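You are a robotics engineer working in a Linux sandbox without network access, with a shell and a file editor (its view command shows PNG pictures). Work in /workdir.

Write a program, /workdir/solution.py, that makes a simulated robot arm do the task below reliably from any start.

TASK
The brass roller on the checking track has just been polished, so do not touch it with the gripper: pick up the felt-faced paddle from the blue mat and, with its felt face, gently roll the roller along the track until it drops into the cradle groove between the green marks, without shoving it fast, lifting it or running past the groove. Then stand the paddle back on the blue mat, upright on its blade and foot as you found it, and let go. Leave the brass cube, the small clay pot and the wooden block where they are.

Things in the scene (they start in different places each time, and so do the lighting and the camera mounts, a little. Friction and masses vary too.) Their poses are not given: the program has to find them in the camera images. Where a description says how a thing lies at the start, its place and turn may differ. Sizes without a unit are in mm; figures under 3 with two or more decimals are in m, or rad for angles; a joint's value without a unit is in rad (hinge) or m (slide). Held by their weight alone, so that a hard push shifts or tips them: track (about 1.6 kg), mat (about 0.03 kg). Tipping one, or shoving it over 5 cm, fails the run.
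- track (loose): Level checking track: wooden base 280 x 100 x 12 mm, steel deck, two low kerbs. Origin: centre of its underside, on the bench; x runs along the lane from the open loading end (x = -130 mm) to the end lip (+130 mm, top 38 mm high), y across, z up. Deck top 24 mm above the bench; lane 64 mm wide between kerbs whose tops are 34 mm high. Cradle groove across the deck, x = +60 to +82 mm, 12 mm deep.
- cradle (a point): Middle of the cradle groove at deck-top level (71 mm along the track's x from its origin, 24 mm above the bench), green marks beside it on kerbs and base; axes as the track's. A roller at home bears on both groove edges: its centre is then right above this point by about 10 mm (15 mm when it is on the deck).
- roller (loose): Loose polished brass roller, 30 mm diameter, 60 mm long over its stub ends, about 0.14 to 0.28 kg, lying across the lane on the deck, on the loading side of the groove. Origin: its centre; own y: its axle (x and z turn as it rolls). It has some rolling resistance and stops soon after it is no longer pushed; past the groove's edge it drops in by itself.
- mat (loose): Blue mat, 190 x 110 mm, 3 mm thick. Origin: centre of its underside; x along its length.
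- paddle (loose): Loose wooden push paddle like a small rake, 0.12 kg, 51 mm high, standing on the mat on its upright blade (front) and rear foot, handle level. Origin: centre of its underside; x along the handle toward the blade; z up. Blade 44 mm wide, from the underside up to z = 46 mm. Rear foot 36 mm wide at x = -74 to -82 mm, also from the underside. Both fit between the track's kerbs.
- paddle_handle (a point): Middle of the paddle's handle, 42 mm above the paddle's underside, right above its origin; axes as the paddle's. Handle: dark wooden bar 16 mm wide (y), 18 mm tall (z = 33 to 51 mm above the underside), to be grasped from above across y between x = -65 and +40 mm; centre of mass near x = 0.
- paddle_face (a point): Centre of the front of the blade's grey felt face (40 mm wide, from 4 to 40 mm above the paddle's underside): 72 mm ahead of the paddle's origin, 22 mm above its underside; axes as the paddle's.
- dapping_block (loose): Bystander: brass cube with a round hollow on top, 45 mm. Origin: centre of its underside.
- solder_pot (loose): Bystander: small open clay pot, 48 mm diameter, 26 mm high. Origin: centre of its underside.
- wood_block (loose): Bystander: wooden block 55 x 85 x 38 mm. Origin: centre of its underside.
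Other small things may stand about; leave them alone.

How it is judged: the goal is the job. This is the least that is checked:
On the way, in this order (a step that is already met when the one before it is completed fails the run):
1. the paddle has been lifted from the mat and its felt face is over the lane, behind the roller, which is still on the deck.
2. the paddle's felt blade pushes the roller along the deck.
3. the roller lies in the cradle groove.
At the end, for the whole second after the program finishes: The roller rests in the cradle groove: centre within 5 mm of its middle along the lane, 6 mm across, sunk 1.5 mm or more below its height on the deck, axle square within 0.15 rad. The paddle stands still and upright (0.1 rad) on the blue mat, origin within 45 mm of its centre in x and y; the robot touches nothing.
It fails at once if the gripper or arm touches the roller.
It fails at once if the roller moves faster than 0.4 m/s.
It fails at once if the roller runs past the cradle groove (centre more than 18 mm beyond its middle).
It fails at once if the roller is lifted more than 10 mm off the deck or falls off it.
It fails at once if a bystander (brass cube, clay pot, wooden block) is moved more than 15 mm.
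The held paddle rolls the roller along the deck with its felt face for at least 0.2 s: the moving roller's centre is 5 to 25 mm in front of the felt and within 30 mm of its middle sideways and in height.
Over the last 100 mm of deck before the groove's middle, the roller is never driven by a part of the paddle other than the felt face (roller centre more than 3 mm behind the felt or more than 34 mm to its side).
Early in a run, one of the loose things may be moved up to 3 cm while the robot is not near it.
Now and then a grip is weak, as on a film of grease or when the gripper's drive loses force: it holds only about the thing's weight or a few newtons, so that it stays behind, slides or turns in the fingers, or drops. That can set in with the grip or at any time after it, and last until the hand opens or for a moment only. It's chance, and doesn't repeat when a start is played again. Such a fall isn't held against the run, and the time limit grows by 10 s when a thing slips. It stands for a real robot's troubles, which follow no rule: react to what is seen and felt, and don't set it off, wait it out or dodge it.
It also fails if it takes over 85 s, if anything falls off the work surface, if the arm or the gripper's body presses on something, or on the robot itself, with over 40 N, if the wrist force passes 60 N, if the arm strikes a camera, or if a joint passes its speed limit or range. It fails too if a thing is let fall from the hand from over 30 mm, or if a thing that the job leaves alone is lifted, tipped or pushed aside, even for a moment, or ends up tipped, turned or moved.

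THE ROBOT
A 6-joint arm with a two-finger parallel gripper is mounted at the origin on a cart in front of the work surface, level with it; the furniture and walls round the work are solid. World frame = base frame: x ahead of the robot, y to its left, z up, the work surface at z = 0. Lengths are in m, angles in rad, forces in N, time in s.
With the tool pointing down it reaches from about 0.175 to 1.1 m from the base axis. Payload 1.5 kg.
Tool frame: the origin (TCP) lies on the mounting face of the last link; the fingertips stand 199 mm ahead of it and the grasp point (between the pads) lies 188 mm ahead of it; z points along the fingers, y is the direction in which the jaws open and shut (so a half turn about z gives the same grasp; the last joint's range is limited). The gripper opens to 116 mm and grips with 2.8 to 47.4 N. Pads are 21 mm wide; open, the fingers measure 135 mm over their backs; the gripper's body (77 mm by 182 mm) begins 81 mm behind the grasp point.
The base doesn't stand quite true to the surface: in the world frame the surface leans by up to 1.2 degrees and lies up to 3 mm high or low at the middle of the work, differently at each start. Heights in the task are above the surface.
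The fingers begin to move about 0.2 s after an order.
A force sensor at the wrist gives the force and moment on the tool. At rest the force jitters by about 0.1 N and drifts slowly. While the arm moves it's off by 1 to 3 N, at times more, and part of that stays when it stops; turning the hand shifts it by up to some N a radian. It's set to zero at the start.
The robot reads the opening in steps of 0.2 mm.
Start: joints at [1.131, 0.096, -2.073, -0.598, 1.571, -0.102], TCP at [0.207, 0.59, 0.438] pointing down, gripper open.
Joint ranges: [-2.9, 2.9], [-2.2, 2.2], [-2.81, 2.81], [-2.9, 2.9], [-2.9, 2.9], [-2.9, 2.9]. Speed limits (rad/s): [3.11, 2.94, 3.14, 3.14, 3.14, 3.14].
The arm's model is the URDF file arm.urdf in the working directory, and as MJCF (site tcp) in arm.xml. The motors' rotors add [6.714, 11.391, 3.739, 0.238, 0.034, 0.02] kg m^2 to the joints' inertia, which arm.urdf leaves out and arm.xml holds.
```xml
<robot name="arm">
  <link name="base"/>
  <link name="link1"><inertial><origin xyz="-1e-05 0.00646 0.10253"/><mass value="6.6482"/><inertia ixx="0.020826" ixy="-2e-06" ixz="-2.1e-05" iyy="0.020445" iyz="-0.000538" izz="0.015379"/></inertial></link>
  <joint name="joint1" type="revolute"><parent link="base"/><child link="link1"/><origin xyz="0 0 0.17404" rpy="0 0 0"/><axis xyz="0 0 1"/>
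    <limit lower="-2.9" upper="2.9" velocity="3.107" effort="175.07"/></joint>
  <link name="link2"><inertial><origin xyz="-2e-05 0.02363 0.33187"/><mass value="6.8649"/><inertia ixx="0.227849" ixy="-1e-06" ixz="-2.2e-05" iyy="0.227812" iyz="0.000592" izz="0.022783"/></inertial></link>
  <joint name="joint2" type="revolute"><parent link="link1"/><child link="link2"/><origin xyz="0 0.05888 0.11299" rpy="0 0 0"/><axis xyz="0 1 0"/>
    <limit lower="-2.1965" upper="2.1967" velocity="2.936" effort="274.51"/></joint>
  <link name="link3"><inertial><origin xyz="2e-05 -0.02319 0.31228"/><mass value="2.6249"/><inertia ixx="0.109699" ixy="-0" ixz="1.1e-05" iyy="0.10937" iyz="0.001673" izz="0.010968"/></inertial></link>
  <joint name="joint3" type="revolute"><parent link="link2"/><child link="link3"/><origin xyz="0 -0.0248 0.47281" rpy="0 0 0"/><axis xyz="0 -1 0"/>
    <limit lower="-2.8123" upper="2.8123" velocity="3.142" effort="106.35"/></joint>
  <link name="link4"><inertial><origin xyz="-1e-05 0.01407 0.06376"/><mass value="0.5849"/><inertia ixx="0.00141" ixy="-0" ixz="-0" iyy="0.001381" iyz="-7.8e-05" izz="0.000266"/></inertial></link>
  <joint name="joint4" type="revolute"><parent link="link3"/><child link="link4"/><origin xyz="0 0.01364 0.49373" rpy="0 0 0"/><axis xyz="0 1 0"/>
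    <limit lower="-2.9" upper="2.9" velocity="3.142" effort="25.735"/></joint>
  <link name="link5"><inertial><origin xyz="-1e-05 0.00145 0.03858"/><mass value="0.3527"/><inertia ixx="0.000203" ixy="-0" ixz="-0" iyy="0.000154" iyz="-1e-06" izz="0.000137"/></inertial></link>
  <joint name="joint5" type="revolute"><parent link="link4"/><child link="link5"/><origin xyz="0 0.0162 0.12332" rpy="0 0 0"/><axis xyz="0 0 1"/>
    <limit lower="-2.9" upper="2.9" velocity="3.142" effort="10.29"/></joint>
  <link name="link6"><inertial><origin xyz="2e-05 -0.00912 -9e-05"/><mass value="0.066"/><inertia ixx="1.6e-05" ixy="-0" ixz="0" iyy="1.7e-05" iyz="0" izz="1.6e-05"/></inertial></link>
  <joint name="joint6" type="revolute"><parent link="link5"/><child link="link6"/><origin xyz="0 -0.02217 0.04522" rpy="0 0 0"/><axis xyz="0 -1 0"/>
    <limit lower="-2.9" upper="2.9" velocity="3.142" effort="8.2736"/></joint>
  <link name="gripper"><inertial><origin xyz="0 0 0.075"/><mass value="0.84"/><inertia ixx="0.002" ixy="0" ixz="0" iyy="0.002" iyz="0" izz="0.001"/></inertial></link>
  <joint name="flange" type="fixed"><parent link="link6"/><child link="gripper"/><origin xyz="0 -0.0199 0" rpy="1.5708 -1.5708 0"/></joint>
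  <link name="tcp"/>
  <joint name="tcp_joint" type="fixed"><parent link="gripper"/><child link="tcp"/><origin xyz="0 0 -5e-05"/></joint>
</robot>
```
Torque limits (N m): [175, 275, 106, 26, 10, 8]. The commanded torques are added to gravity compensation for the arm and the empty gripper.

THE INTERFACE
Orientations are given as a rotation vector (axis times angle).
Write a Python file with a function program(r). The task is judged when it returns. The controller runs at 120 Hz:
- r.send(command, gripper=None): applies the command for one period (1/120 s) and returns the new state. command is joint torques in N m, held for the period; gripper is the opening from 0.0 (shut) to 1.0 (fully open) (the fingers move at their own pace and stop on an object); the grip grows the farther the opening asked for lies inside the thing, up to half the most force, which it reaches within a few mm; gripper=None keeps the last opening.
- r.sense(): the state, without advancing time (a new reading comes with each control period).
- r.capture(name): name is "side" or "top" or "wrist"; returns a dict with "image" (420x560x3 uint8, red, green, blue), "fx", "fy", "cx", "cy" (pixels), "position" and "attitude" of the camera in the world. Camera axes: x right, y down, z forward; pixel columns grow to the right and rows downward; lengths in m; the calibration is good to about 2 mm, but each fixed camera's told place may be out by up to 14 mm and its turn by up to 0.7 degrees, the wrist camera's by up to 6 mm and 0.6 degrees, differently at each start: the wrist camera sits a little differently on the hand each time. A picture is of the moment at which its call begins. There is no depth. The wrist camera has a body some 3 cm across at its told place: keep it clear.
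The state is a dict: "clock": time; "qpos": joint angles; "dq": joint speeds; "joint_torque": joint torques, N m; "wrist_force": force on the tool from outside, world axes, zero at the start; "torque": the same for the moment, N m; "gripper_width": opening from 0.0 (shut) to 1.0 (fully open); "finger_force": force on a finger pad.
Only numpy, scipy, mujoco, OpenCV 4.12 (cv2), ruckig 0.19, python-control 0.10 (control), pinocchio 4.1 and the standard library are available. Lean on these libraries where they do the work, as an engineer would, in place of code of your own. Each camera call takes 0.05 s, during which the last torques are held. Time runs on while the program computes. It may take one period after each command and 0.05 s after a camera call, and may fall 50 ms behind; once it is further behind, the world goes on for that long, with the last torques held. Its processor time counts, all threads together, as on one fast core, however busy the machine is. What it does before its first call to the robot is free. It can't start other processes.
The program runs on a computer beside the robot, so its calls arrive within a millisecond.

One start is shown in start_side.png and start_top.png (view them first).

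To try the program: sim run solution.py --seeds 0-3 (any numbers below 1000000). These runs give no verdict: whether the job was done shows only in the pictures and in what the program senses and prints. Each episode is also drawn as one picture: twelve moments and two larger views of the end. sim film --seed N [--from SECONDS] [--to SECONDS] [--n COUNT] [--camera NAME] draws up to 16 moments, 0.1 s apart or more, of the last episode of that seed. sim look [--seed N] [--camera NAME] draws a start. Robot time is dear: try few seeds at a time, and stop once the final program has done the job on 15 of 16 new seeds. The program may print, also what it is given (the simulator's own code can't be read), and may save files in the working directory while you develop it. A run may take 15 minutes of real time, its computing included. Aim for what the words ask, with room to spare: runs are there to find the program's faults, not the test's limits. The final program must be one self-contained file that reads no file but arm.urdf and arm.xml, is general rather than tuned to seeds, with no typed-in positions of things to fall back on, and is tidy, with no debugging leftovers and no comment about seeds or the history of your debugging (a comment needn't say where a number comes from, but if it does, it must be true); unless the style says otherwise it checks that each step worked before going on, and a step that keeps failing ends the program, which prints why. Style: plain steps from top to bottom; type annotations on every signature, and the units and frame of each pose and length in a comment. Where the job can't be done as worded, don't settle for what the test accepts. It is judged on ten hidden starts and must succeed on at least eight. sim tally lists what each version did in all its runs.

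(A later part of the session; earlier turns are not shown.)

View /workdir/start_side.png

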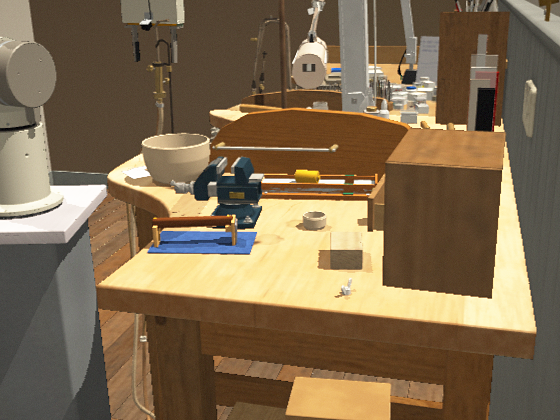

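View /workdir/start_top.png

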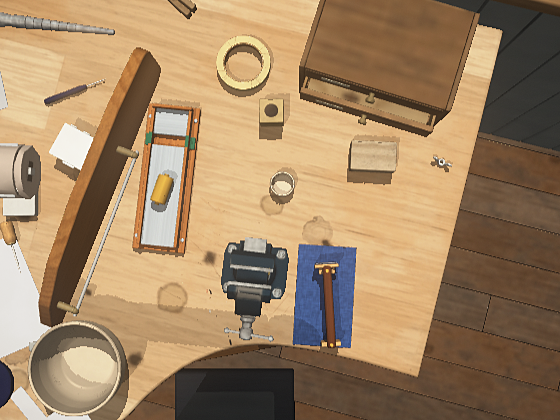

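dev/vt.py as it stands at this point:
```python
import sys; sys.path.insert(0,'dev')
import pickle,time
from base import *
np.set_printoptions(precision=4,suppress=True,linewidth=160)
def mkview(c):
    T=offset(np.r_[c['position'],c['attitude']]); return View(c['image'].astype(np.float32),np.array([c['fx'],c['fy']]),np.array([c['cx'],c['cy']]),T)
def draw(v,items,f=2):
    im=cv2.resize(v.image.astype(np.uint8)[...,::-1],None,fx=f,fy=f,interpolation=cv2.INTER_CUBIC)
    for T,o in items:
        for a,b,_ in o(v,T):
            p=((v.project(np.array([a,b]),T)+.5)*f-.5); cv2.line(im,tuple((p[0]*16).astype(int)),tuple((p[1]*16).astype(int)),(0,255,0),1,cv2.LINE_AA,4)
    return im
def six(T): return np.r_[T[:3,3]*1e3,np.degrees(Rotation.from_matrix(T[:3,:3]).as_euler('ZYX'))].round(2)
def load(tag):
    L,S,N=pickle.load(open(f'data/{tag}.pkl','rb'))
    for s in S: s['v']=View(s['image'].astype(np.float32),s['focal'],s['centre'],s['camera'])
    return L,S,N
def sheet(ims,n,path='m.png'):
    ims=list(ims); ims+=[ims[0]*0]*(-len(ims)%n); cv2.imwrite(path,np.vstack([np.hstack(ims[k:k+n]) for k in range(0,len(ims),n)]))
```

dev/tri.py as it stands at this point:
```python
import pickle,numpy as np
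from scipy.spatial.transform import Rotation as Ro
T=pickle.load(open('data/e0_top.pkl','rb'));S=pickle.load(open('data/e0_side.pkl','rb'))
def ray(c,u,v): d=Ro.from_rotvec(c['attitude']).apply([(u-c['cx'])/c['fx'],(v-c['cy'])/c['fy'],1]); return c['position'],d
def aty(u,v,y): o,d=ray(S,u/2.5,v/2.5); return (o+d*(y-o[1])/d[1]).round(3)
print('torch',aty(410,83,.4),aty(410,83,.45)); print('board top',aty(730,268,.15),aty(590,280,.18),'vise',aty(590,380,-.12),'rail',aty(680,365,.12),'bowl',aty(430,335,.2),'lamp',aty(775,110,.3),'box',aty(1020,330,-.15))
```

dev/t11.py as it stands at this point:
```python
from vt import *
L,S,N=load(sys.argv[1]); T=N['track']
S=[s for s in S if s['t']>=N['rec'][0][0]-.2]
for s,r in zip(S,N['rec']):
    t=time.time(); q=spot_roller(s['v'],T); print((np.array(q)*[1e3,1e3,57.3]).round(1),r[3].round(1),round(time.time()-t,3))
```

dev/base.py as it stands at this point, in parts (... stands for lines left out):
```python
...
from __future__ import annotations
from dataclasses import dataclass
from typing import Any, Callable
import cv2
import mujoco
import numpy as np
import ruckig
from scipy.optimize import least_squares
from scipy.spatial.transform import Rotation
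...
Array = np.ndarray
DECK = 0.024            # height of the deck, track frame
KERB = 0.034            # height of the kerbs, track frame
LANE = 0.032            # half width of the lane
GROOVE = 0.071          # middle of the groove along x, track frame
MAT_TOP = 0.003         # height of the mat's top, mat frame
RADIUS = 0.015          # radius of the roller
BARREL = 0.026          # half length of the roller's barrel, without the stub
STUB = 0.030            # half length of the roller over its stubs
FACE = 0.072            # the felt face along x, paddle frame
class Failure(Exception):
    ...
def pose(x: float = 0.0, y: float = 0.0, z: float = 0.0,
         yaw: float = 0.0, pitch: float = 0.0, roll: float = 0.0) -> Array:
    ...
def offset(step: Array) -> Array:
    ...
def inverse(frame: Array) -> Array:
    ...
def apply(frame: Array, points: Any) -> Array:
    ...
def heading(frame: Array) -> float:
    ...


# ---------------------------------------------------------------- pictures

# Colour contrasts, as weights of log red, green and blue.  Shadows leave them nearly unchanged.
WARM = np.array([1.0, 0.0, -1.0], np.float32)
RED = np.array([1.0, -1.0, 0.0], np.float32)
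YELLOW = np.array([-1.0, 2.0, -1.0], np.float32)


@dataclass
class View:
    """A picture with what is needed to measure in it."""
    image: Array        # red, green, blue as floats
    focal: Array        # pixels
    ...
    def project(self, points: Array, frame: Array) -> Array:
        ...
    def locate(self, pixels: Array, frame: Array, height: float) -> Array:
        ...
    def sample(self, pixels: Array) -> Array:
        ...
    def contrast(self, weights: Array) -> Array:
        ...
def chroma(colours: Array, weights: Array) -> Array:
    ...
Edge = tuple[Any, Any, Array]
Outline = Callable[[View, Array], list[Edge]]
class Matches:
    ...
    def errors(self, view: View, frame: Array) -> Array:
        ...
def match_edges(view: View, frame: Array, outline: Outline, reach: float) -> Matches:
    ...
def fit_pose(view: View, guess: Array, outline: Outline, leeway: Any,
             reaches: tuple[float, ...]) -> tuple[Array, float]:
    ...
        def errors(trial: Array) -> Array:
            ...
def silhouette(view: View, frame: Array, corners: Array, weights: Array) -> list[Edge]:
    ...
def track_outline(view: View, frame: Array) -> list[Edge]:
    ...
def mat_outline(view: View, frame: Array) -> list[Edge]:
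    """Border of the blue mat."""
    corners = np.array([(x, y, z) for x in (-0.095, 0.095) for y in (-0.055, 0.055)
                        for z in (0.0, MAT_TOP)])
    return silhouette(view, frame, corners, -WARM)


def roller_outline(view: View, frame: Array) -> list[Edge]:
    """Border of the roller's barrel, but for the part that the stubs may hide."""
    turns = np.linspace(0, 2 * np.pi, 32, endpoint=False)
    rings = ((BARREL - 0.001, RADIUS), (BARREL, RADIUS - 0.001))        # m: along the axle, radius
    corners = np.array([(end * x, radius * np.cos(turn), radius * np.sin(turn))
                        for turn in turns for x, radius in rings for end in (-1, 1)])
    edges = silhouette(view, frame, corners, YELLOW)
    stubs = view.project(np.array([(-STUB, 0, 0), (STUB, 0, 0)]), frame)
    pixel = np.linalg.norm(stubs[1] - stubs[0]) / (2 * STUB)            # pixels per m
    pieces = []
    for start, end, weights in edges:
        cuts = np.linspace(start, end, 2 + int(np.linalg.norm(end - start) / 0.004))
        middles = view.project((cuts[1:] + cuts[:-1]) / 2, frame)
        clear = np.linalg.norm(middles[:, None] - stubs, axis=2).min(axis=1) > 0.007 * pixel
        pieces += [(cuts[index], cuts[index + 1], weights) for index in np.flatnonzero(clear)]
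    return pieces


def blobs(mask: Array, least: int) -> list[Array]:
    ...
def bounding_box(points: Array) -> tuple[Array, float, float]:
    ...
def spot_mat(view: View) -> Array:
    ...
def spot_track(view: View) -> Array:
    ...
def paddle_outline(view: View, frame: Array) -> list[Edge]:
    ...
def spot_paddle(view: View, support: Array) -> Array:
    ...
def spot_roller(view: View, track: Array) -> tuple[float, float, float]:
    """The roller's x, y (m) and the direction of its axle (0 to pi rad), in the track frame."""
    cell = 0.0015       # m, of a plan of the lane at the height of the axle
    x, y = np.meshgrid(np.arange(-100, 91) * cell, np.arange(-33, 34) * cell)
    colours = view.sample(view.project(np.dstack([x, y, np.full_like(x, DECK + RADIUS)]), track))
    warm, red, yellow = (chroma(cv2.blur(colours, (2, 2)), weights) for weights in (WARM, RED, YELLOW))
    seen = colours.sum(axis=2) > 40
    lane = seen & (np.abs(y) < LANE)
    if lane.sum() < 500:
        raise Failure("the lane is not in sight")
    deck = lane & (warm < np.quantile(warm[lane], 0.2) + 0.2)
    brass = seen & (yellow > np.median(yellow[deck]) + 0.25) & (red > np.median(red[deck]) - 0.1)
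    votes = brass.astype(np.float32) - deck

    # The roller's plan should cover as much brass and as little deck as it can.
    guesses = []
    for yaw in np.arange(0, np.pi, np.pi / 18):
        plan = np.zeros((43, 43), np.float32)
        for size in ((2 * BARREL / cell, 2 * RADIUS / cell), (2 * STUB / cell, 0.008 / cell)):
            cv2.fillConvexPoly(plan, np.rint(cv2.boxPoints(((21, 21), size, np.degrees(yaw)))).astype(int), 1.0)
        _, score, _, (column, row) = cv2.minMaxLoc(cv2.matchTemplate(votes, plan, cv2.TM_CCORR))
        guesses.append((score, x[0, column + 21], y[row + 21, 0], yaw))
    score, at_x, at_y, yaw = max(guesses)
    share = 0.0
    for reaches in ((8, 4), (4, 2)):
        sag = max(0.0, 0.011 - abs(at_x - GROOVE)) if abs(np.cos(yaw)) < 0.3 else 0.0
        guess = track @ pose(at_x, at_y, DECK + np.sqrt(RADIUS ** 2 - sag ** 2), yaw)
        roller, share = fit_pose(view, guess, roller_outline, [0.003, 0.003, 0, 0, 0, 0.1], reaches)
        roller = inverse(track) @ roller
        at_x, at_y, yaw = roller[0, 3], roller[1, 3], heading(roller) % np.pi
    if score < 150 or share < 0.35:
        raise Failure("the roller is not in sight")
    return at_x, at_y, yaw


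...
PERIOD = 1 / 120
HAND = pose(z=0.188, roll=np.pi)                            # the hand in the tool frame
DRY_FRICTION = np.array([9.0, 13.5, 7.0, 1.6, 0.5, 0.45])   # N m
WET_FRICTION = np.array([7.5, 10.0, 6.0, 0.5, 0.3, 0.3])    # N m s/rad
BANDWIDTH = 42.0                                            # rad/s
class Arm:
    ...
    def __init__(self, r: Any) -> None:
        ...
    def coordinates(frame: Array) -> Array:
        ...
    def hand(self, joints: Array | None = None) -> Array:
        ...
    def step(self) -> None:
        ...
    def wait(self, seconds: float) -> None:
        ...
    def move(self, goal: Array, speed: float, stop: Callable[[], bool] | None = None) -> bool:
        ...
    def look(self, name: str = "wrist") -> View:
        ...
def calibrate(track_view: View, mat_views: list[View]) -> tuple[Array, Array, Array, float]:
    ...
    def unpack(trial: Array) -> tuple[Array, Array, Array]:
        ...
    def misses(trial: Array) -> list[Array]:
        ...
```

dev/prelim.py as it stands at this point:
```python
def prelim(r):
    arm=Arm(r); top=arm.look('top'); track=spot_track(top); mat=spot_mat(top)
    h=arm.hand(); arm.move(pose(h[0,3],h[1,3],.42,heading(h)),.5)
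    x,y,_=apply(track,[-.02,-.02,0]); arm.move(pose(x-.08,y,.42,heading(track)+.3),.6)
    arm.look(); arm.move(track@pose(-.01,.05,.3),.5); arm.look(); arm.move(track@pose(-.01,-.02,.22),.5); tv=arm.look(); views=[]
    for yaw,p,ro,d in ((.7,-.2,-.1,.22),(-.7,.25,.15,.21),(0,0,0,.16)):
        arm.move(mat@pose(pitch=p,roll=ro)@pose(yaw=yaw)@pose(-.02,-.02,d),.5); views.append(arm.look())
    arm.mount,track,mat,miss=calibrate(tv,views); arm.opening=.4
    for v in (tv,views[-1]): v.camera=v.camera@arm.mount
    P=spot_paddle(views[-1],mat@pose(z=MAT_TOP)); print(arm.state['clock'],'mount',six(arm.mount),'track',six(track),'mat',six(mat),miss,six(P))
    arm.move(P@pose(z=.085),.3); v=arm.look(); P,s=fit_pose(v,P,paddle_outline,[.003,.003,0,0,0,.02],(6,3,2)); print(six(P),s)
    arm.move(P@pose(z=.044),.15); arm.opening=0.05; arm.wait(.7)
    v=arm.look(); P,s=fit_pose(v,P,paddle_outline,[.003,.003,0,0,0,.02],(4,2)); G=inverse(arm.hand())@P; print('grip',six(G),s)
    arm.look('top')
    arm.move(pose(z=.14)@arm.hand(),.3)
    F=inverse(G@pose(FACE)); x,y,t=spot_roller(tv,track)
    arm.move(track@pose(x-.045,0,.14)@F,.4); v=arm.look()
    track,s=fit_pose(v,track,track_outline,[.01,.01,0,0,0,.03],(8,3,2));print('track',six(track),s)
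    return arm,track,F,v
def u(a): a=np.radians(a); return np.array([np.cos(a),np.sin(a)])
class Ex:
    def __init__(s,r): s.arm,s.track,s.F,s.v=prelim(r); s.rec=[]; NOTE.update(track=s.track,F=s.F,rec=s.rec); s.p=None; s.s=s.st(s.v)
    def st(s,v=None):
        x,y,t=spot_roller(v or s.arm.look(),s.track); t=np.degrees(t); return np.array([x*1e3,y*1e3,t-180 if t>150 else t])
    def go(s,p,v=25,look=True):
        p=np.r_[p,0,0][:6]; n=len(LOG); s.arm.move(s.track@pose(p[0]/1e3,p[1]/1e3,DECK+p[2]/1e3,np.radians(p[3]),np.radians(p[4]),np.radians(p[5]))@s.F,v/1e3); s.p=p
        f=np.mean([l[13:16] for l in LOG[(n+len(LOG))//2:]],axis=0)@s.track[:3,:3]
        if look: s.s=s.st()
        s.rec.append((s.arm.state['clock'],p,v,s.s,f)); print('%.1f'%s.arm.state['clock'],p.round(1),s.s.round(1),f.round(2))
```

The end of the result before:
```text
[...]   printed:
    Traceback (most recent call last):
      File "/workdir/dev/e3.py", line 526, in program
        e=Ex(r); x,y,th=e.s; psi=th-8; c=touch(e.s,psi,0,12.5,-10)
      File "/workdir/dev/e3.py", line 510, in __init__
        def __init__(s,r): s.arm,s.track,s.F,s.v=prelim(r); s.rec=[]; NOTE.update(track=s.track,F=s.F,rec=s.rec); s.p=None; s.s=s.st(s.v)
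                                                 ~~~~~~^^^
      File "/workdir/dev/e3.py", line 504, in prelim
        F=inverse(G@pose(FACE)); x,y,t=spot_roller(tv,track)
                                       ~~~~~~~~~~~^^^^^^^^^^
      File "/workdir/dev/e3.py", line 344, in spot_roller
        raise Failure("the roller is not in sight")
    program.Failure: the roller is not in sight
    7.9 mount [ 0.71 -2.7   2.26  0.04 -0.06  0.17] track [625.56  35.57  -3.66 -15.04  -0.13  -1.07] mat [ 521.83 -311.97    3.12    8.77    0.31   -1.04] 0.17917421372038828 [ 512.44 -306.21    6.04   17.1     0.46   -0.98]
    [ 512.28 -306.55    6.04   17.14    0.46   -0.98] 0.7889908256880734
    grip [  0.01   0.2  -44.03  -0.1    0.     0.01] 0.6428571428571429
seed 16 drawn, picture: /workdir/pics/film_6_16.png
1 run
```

```bash
cd /workdir; cat > dev/t12.py <<'E'
from vt import *
import base
L,S,N=load('e3'); sheet([s['image'][...,::-1] for s in S],4)
v=S[3]['v']; T=spot_track(v)
o=base.fit_pose
def f(*a): r=o(*a); print(six(inverse(T)@a[1]),six(inverse(T)@r[0]),r[1]); return r
base.fit_pose=f
try: print(base.spot_roller(v,T))
except Failure as e: print(e)
E
python dev/t12.py
```

View /workdir/m.png

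```text
[-60.   0.  39.  10.   0.   0.] [-59.77  -1.04  39.     7.59   0.     0.  ] 0.8846153846153847
[-59.77  -1.04  39.     7.59   0.     0.  ] [-59.75  -1.05  39.     7.42   0.     0.  ] 0.8653846153846154
(np.float64(-0.0597454061109578), np.float64(-0.001045515467075514), 0.12958819263910837)
```

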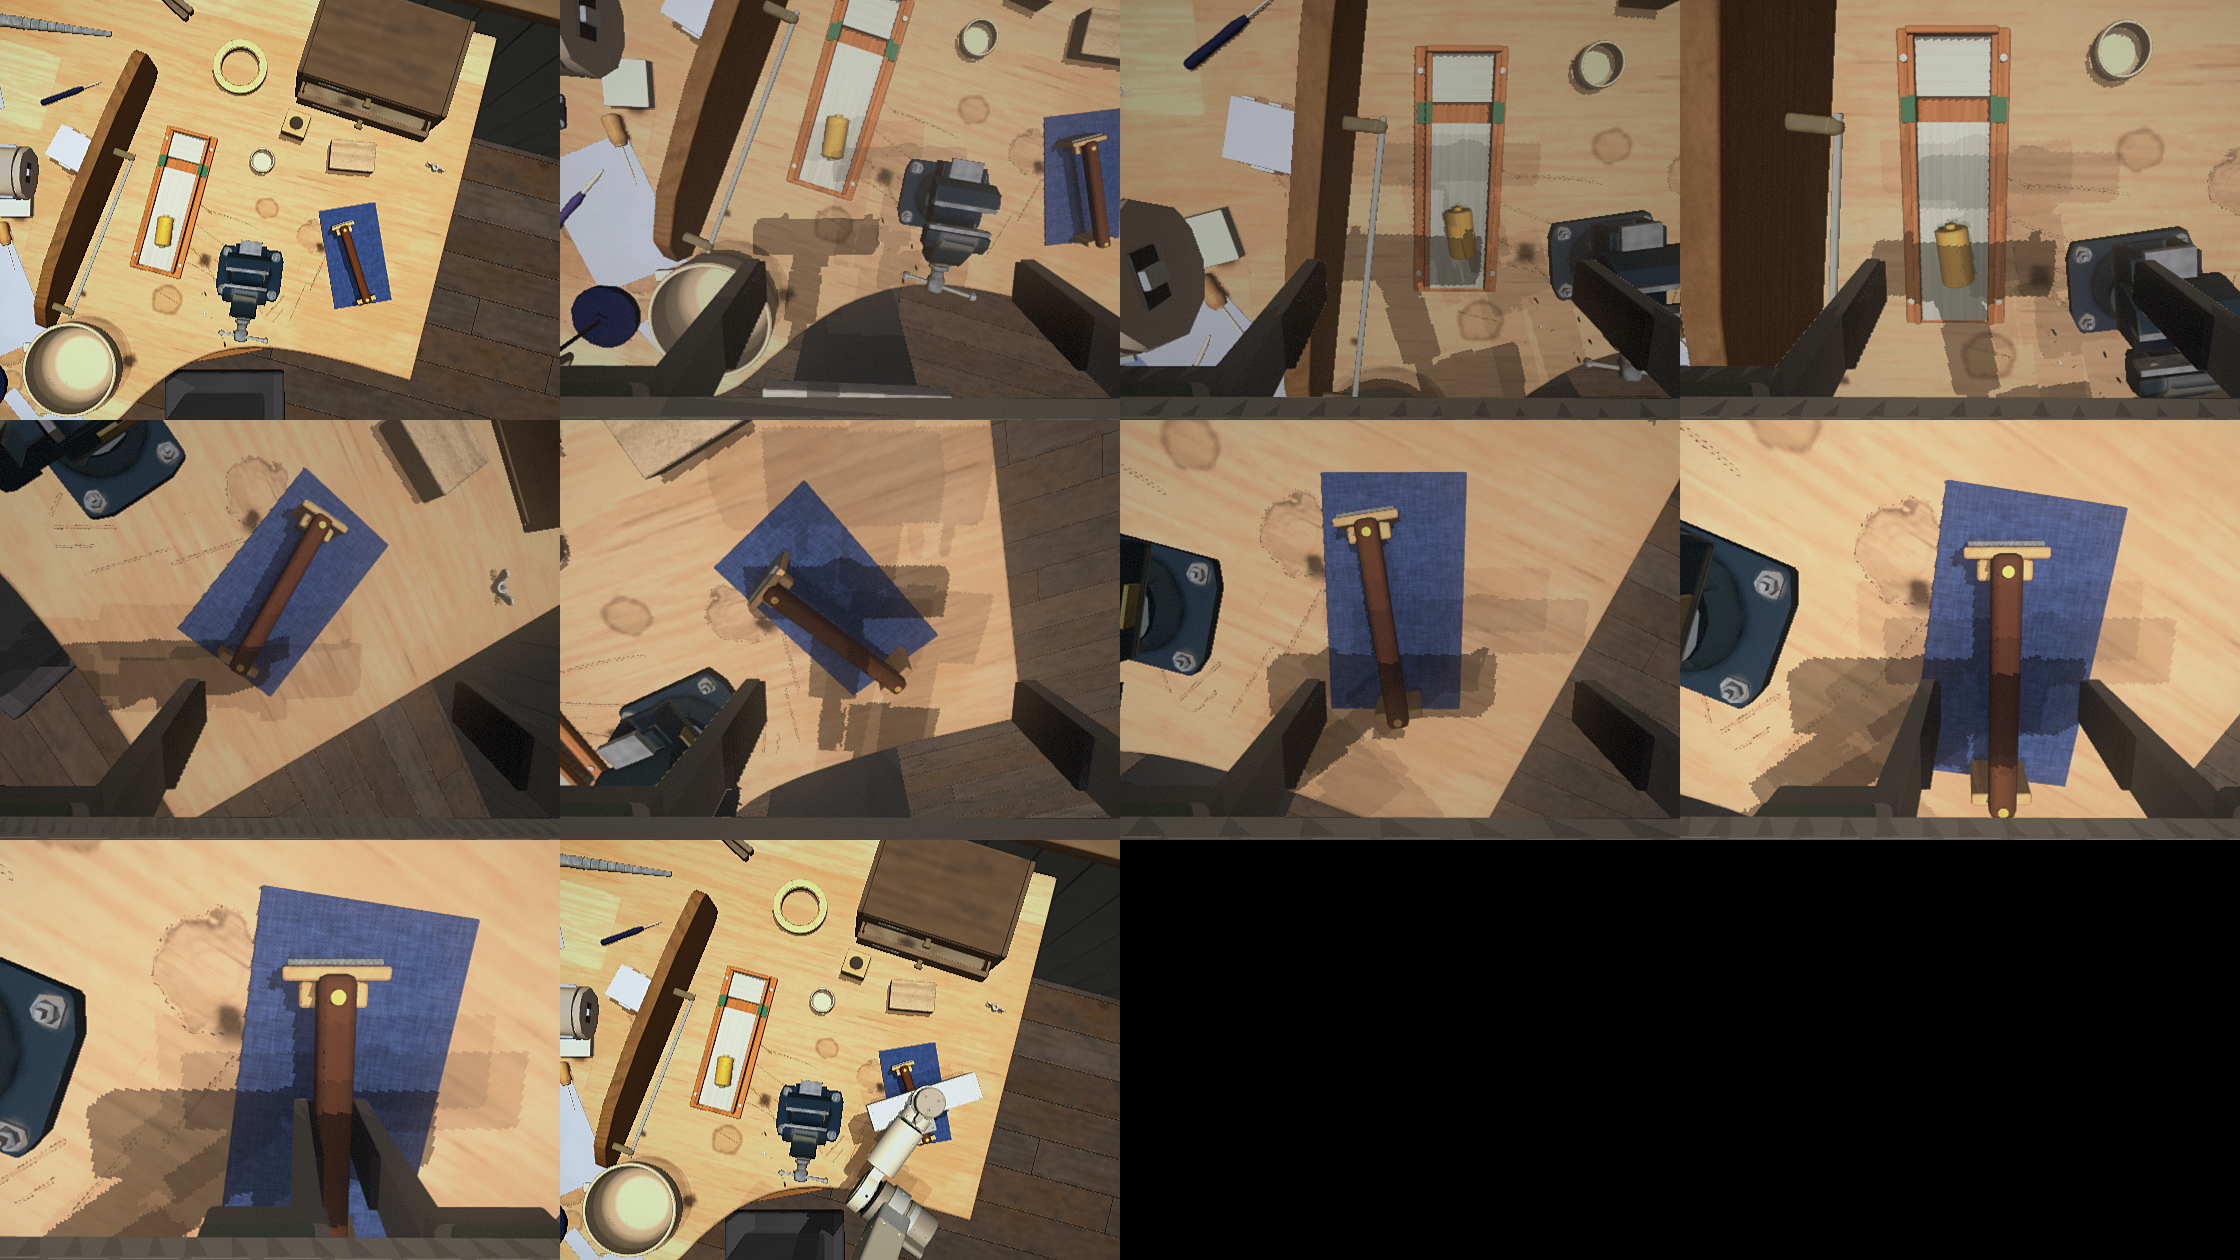

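```bash
cd /workdir; cat > dev/t12.py <<'E'
from vt import *
import base, matplotlib.pyplot as plt
L,S,N=load('e3'); V=[s['v'] for s in S]
m,T,M,miss=calibrate(V[3],V[4:7]); print(six(m),six(T),miss)
for v in V[1:7]: v.camera=v.camera@m
o=base.fit_pose
def f(*a): r=o(*a); print(six(inverse(T)@a[1]),six(inverse(T)@r[0]),r[1]); return r
base.fit_pose=f
try: print(base.spot_roller(V[3],T))
except Failure as e: print(e)
f,ax=plt.subplots(2,3,figsize=(22,13))
for a,z in zip(ax.flat,(.07,.08,.115,.15,.16,.17)):
    X,Y=np.meshgrid(np.arange(-400,100,.5)/1e3,np.arange(-260,230,.5)/1e3,indexing='ij')
    im=[cv2.remap(v.image.mean(2),v.project(np.dstack([X,Y,X*0+z]),T).astype(np.float32),None,cv2.INTER_LINEAR) for v in V[1:4]]
    a.imshow(((np.dstack(im)/255)**.6).clip(0,1),origin='lower',extent=[-260,230,-400,100]); a.invert_xaxis(); a.set_title(z); a.grid(alpha=.3)
plt.tight_layout();plt.savefig('p.png',dpi=90)
E
python dev/t12.py
```

View /workdir/p.png

```text
[ 0.71 -2.7   2.26  0.04 -0.06  0.17] [625.56  35.57  -3.66 -15.04  -0.13  -1.07] 0.17917421372038828
[-60.   0.  39.  10.   0.   0.] [-60.05  -1.55  39.     7.6    0.     0.  ] 0.8846153846153847
[-60.05  -1.55  39.     7.6    0.     0.  ] [-60.05  -1.57  39.     7.41   0.     0.  ] 0.8653846153846154
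the roller is not in sight
```

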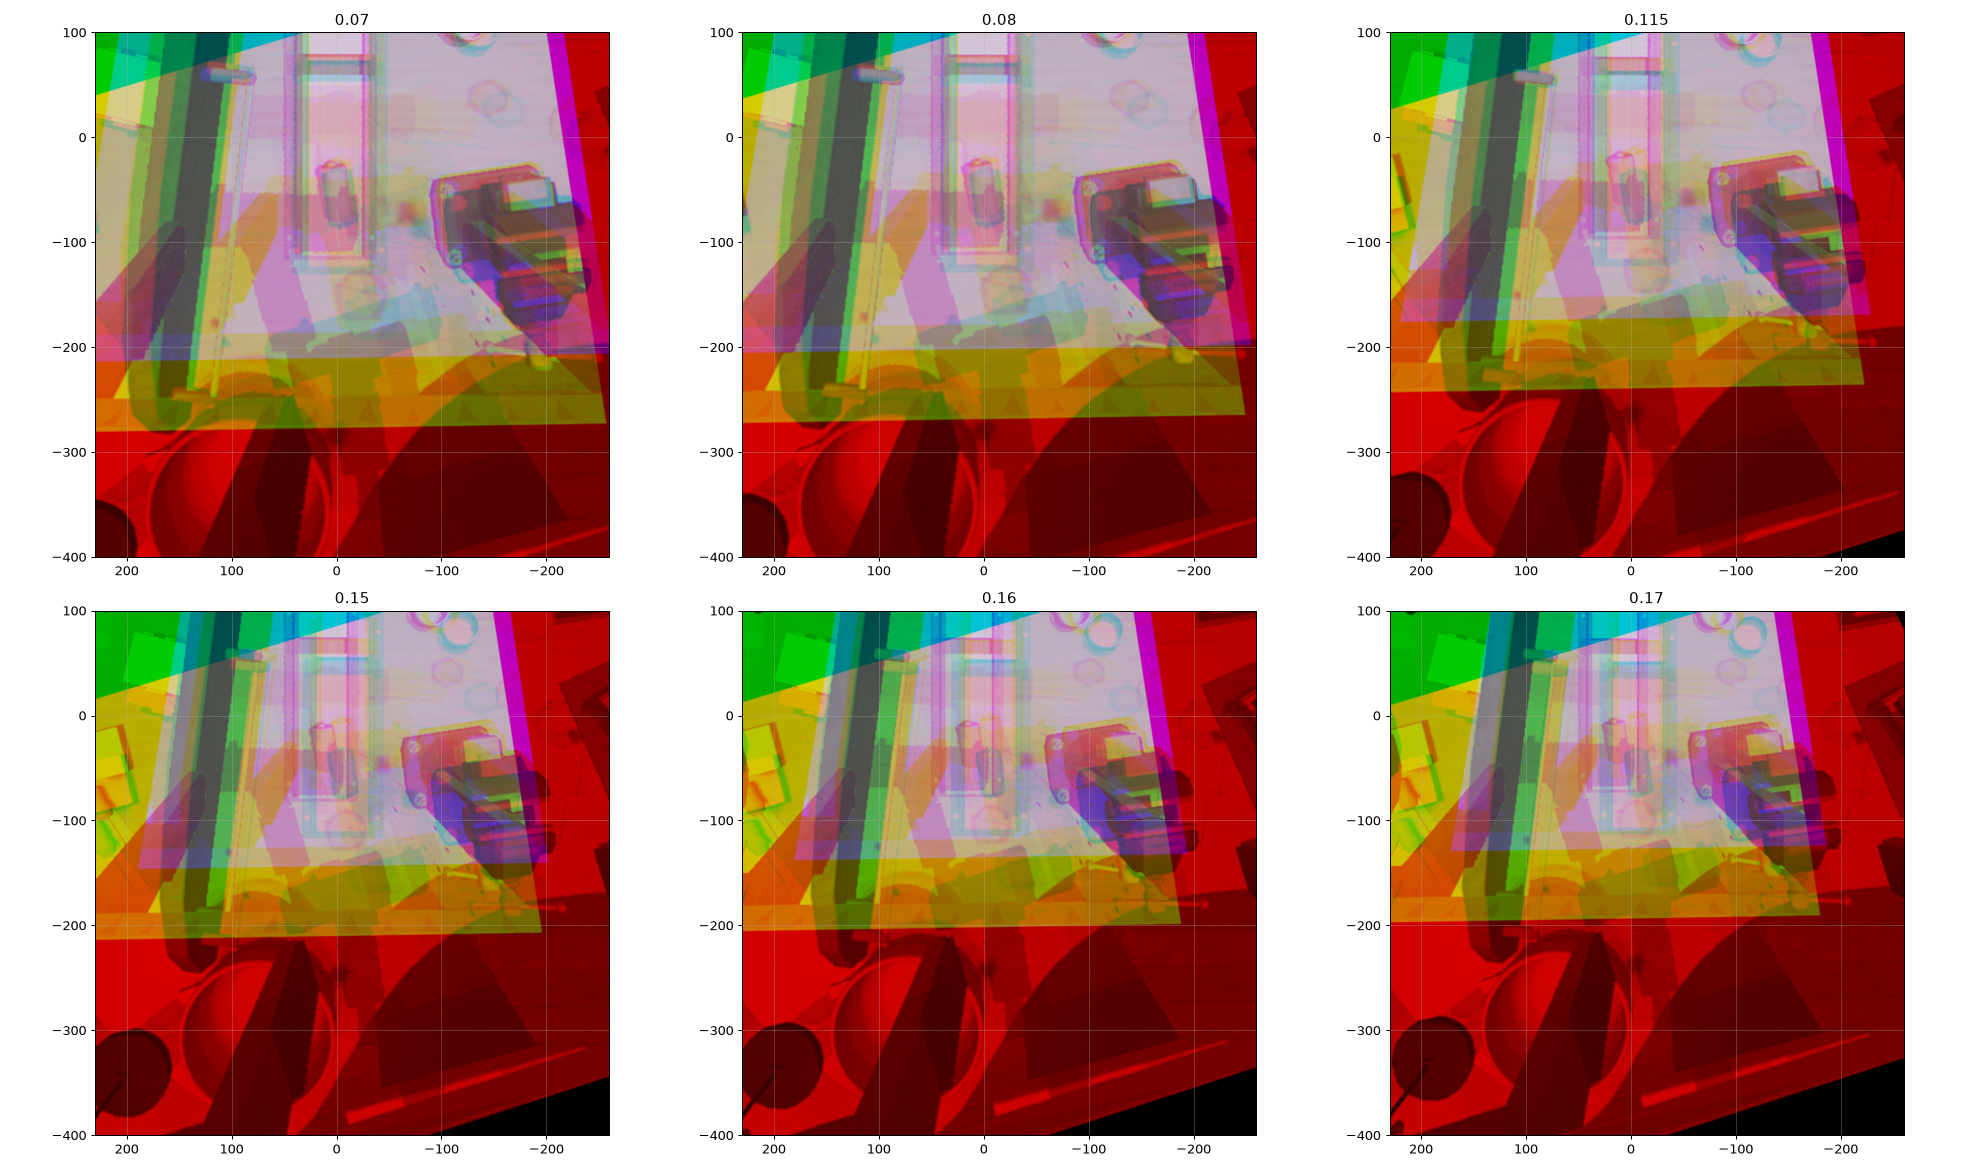

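```bash
cd /workdir; cat >> dev/tri.py <<'E'
def atz(u,v,z): o,d=ray(S,u/2.5,v/2.5); return (o+d*(z-o[2])/d[2]).round(3)
print('bottoms',aty(850,461,.09),aty(850,279,.09),aty(735,268,.13),'bowl',aty(430,441,.15),aty(435,354,.12),aty(435,318,.29),'vise',aty(575,556,-.19),aty(595,381,-.09))
E
python dev/tri.py | tail -1
cat > dev/t13.py <<'E'
from vt import *
import matplotlib.pyplot as plt
L,S,N=load('e3'); V=[s['v'] for s in S]
m,T,M,miss=calibrate(V[3],V[4:7])
for v in V[1:7]: v.camera=v.camera@m
f,ax=plt.subplots(2,1,figsize=(18,10))
for x in (-.02,):
  for k in (1,2,3):
    zs=np.arange(.13,.2,.001); ys=np.arange(.06,.22,.0005); Z,Y=np.meshgrid(zs,ys,indexing='ij')
    im=np.mean([V[k].sample(V[k].project(np.dstack([Y*0+x+d,Y-.11*d,Z]),T)).mean(2) for d in (-.01,0,.01)],0); g=abs(np.gradient(np.log(im+1),axis=1)); 
    if k==1: G=np.zeros(g.shape+(3,))
    G[...,k-1]=(g/.08).clip(0,1)
ax[0].imshow(G,origin='lower',extent=[60,220,130,200]); ax[0].grid(alpha=.3)
for k,c in ((3,'r'),):
    p=V[k].project(np.array([[[x,0,.039] for x in np.arange(-.13,.13,.001)]]),T); col=V[k].sample(p)[0]
    for w in (WARM,RED,YELLOW): ax[1].plot(chroma(col,w))
ax[1].grid(); plt.savefig('p.png')
E
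python dev/t13.py
```

View /workdir/p.png

```text
bottoms [ 0.741  0.09  -0.004] [0.729 0.09  0.169] [0.624 0.13  0.166] bowl [ 0.334  0.15  -0.022] [0.345 0.12  0.073] [0.317 0.29  0.07 ] vise [ 0.505 -0.19  -0.01 ] [ 0.511 -0.09   0.107]
```

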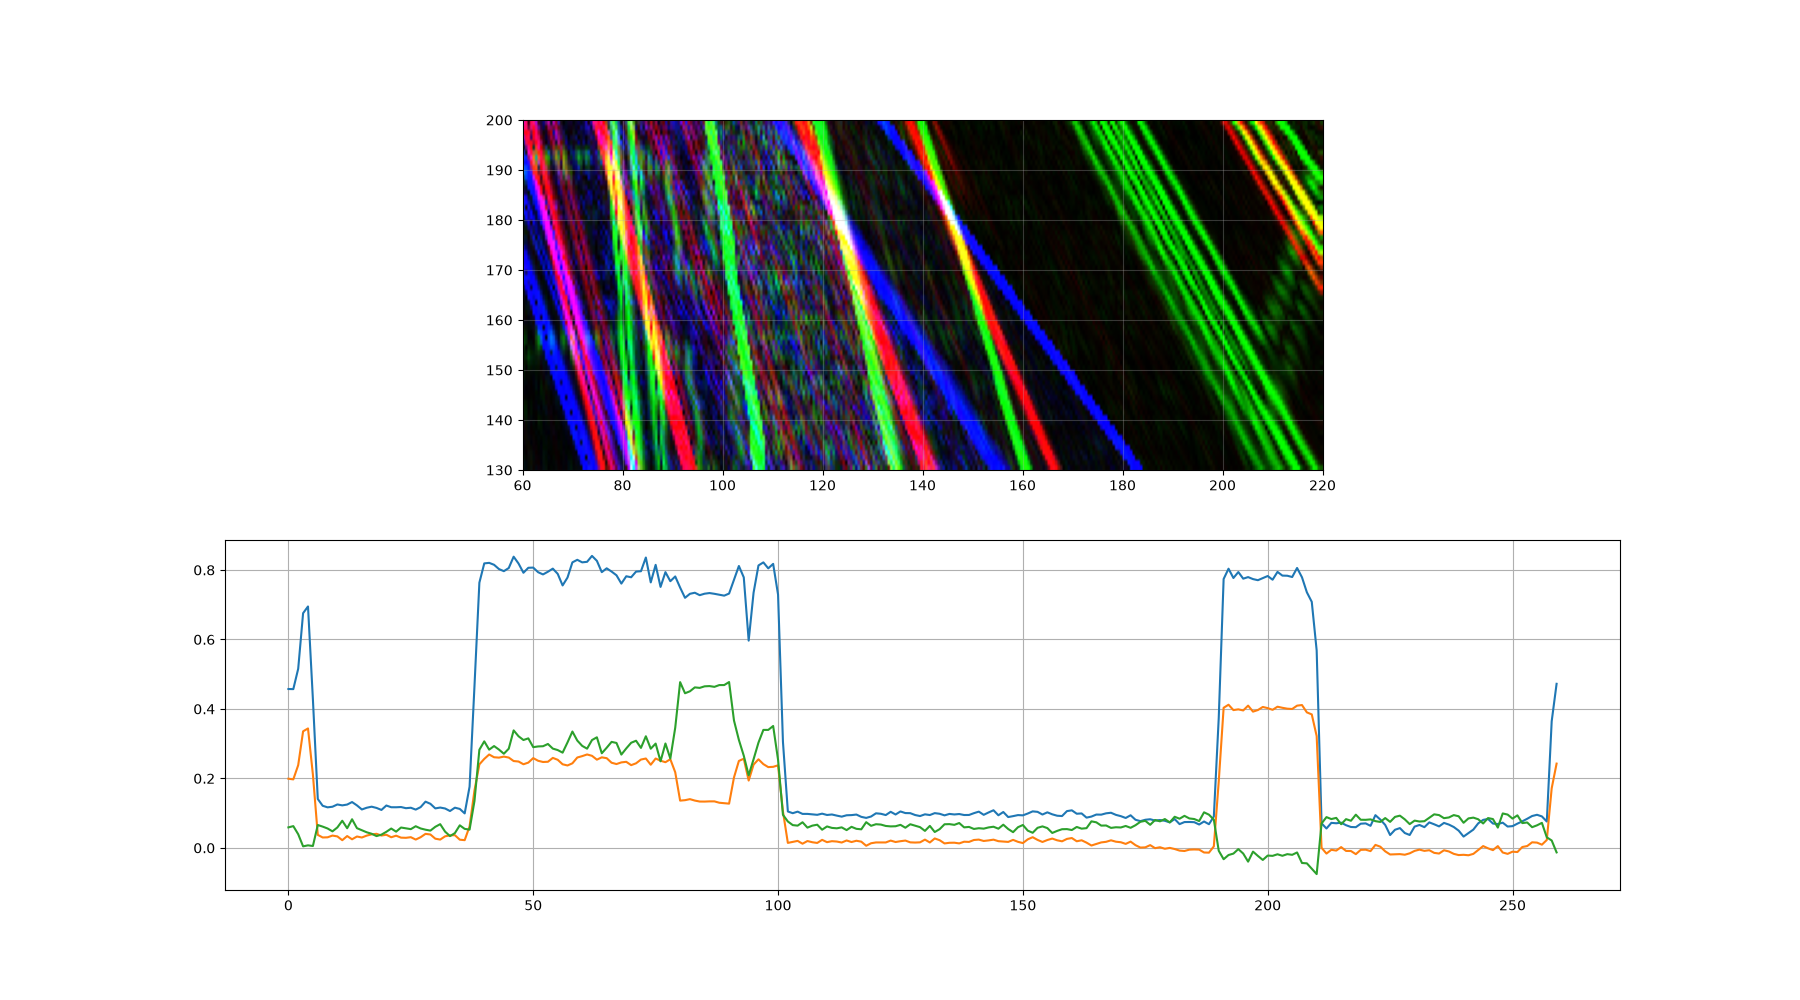

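```bash
cd /workdir; python - <<'E'
s=open('dev/base.py').read()
i=s.index('def roller_outline');j=s.index('def blobs')
s=s[:i]+'''def roller_outline(view: View, frame: Array) -> list[Edge]:
    """Border of the roller's barrel, but for the part that the stubs may hide."""
    turns = np.linspace(0, 2 * np.pi, 32, endpoint=False)
    rings = ((BARREL - 0.001, RADIUS), (BARREL, RADIUS - 0.001))        # m: along the axle, radius
    corners = np.vstack([np.c_[np.full(32, end * x), radius * np.cos(turns), radius * np.sin(turns)]
                         for x, radius in rings for end in (-1, 1)])
    edges = silhouette(view, frame, corners, BRASS)
    eye = (inverse(frame) @ view.camera)[:3, 3]                         # m, roller frame
    across = np.array([0.0, eye[2], -eye[1]]) / np.hypot(eye[1], eye[2])
    return [edge for edge in edges
            if edge[0] @ across * (edge[1] @ across) > 0.006 ** 2]


'''+s[j:]
s=s.replace("YELLOW = np.array([-1.0, 2.0, -1.0], np.float32)","YELLOW = np.array([-1.0, 2.0, -1.0], np.float32)\nBRASS = np.array([-0.5, 1.5, -1.0], np.float32)")
s=s.replace("""    deck = lane & (warm < np.quantile(warm[lane], 0.2) + 0.2)
    brass = seen & (yellow > np.median(yellow[deck]) + 0.25) & (red > np.median(red[deck]) - 0.1)
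""","""    steel, wood = np.quantile(warm[lane], 0.15), np.quantile(warm[seen], 0.85)
    deck = lane & (warm < steel + 0.25 * (wood - steel))
    brass = seen & (warm > steel + 0.65 * (wood - steel)) & (yellow > np.median(yellow[deck]) + 0.13)
""").replace("warm, red, yellow = (chroma(cv2.blur(colours, (2, 2)), weights) for weights in (WARM, RED, YELLOW))","warm, yellow = (chroma(cv2.blur(colours, (3, 3)), weights) for weights in (WARM, YELLOW))")
open('dev/base.py','w').write(s)
s=open('dev/prelim.py').read()
s=s.replace("arm.look(); arm.move(track@pose(-.01,.05,.3),.5); arm.look(); ","")
open('dev/prelim.py','w').write(s)
E
python dev/t11.py e2; python dev/t12.py | tail -1; cp data/e3.pkl data/e3a.pkl
(cat dev/base.py dev/hook.py dev/prelim.py dev/b3.py; echo "PMAX=24;TAG='e3'") > dev/e3.py; sim run dev/e3.py --seeds 16
```

```text
[-35.   -2.5   5.9] [-35.   -2.5   5.9] 0.068
[-35.   -2.3   5.9] [-35.   -2.3   5.9] 0.062
[-35.   -2.3   5.9] [-35.   -2.4   5.9] 0.072
[-32.5  -2.1   5.5] [-32.5  -2.1   5.5] 0.071
[-29.3  -1.7   5.4] [-29.4  -1.8   5.4] 0.072
[-26.6  -1.4   5.4] [-26.6  -1.4   5.4] 0.056
[-26.5  -1.3   5.4] [-30.5  -1.7   5.3] 0.07
[-26.9  -1.4   5.4] [-30.7  -1.8   5.3] 0.071
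[-26.8  -1.5   5.5] [-26.8  -1.5   5.5] 0.066
[-27.   -1.6   5.4] [-27.   -1.6   5.3] 0.07
[-25.1  -0.2   9.8] [-25.1  -0.2   9.8] 0.072
[-23.2   0.8  14.3] [-23.2   0.8  14.3] 0.071
[-21.2   1.6  18.6] [-21.2   1.6  18.6] 0.064
[-19.3   2.8  23.3] [-19.3   2.8  23.3] 0.083
[-17.3   3.8  27.6] [-17.3   3.8  27.6] 0.079
[-15.5   4.9  31.9] [-15.5   4.9  31.9] 0.083
[-13.6   5.8  36.1] [-13.5   5.8  36.1] 0.083
[-10.8   5.7  37.9] [-10.7   5.7  37.9] 0.084
[-7.8  5.5 39.5] [-7.8  5.5 39.5] 0.071
[-4.8  5.3 40.9] [-4.8  5.3 40.9] 0.07
[-1.7  5.1 41.3] [-1.6  5.2 41.3] 0.072
[ 1.4  5.1 41.8] [ 1.4  5.2 41.8] 0.063
[ 4.5  5.1 42.2] [ 4.5  5.1 42.2] 0.067
[ 7.8  5.  42.5] [ 7.8  5.  42.5] 0.07
[11.3  5.  42.5] [11.4  5.1 42.5] 0.073
[15.3  4.9 41.9] [15.4  4.9 41.9] 0.067
[18.9  4.8 41.9] [18.9  4.8 42. ] 0.065
[22.3  4.8 42. ] [22.5  4.9 42. ] 0.067
[26.1  4.8 41.5] [26.1  4.9 41.5] 0.066
[29.4  4.8 41.7] [29.4  4.8 41.7] 0.068
[33.   5.  40.7] [33.   5.  40.7] 0.072
(np.float64(-0.06000320945422921), np.float64(-0.001526673257382899), 0.13233165499985228)
seed 16: ran (33.92 s, 0.11 s of it while the program computed)
  peaks (forces smoothed over 0.04 s; joint_speed as a share of its limit): {'wrist_N': 5.26, 'joint_speed': 0.75}
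  printed:
    7.25 mount [ 0.65 -2.75  2.3   0.06 -0.05  0.17] track [625.5   35.6   -3.8  -15.06  -0.13  -1.09] mat [ 521.84 -311.96    3.09    8.75    0.32   -1.05] 0.18873731466978677 [ 512.43 -306.18    6.01   17.09    0.47   -1.  ]
    [ 512.27 -306.51    6.01   17.14    0.47   -1.  ] 0.7798165137614679
    grip [  0.02   0.24 -44.02  -0.08  -0.     0.01] 0.6836734693877551
    track [624.54  34.63  -3.78 -15.16  -0.14  -1.09] 0.75
    12.4 [-92.3 -11.7  60.    0.1   0.    0. ] [-56.9  -1.4   8. ] [-0.61  0.17 -1.82]
    13.2 [-92.3 -11.7  12.5   0.1   0.    0. ] [-57.8  -1.2   8.6] [-0.93  0.22 -0.82]
    shift
    13.6 [-88.1 -11.3  12.5   0.1   0.    0. ] [-56.   -1.4   7.3] [-1.99  0.09  4.46]
    14.0 [-85.7 -17.   12.5   0.1   0.    0. ] [-53.5  -7.7   8.3] [-1.72  1.11  4.85]
    14.5 [-81.7 -21.8  12.5   0.1   0.    0. ] [-49.3 -13.    7.7] [-1.87  0.71  3.6 ]
    A
    14.7 [-83.7 -21.8  12.5   0.1   0.    0. ] [-49.3 -13.    7.7] [0.21 0.11 2.69]
    15.6 [-76.5 -45.4  12.5  12.7   0.    0. ] [-49.4 -13.3   6.5] [-0.8   0.88  3.18]
    16.1 [-70.6 -44.6  12.5  12.7   0.    0. ] [-48.3 -12.6   8.5] [-1.46  0.06  3.32]
    16.4 [-66.8 -45.6  12.5  12.7   0.    0. ] [-46.5 -11.6  13.7] [-1.64 -0.15  3.08]
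    17.1 [-60.5 -45.8  12.5  18.7   0.    0. ] [-43.4  -9.8  18.6] [-1.65 -0.3   2.91]
    17.7 [-54.4 -45.1  12.5  23.6   0.    0. ] [-40.5  -7.9  24.4] [-1.61 -0.03  2.96]
    18.1 [-49.6 -45.   12.5  24.    0.    0. ] [-37.9  -6.1  29.6] [-1.43 -0.63  3.07]
    18.5 [-45.1 -44.7  12.5  24.    0.    0. ] [-35.2  -4.2  35. ] [-1.13 -0.44  2.93]
    18.9 [-40.5 -44.1  12.5  24.    0.    0. ] [-32.8  -2.1  40.2] [-1.44 -0.58  2.57]
    B
    19.2 [-43.6 -46.7  12.5  24.    0.    0. ] [-32.8  -2.1  40.2] [-0.19  0.22  1.53]
    19.7 [-43.6 -46.7  40.   24.    0.    0. ] [-32.8  -2.1  40.2] [-0.16  0.2  -0.79]
    20.8 [-63.5   4.4  40.  -29.8  20.    0. ] [-32.8  -2.1  40.2] [ 0.06  0.66 -0.8 ]
    21.5 [-63.5   4.4  12.5 -29.8  20.    0. ] [-33.6  -2.4  40.3] [-0.65  0.38 -1.21]
    21.8 [-59.2   1.9  12.5 -29.8  20.    0. ] [-31.6  -4.4  40.8] [-0.33  0.63 -0.72]
    22.2 [-54.9  -0.6  12.5 -29.8  20.    0. ] [-28.4  -3.6  47.9] [-0.77  0.23 -0.96]
    23.0 [-50.5  -5.1  12.5 -22.1  20.    0. ] [-24.8  -2.7  59.6] [-0.84  0.61 -0.73]
    24.0 [-46.2  -8.5  12.5 -10.4  20.    0. ] [-20.6  -2.9  67.6] [-0.57  0.17 -0.77]
    24.9 [-40.9 -11.7  12.5  -2.4  20.    0. ] [-15.5  -3.5  73.3] [-0.73  0.43 -0.83]
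    25.5 [-34.8 -14.2  12.5   3.3  20.    0. ] [-9.7 -4.2 77.5] [-1.12  0.15 -0.9 ]
    26.1 [-28.2 -16.3  12.5   7.5  20.    0. ] [-3.2 -4.6 80.7] [-0.55  0.25 -0.87]
    26.6 [-20.5 -17.8  12.5   8.   20.    0. ] [ 3.6 -5.1 83.1] [-0.38  0.37 -1.12]
    27.1 [-12.7 -19.   12.5   8.   20.    0. ] [10.7 -5.3 85. ] [-0.25  0.17 -0.83]
    27.6 [ -4.9 -19.7  12.5   8.   20.    0. ] [17.9 -5.5 86.5] [-0.65  0.09 -0.99]
    28.1 [  3.1 -20.3  12.5   8.   20.    0. ] [25.5 -5.6 87.6] [-0.44  0.32 -0.92]
    28.6 [ 11.1 -20.8  12.5   8.   20.    0. ] [33.8 -5.7 88.6] [-0.65  0.21 -0.93]
    29.1 [ 19.9 -21.2  12.5   8.   20.    0. ] [44.3 -5.9 89.2] [-0.27 -0.01 -1.28]
    29.8 [ 30.7 -21.5  12.5   8.   20.    0. ] [54.5 -5.7 90.1] [-0.65  0.11 -1.11]
    30.4 [ 41.3 -21.5  12.5   8.   20.    0. ] [69.8 -3.4 86.2] [-0.45 -0.13 -1.2 ]
    31.2 [ 54.8 -18.2  12.5   8.   20.    0. ] [72.6 -2.2 94.7] [-0.99 -0.34 -0.84]
    31.8 [ 49.8 -18.2  50.    0.   20.    0. ] [72.6 -2.2 94.7] [-0.6   0.26 -0.77]
    32.6 [45  0 80  0  0  0] [73.5 -2.  95.9] [-0.44 -0.09 -0.85]
seed 16 drawn, picture: /workdir/pics/film_7_16.png
1 run
```

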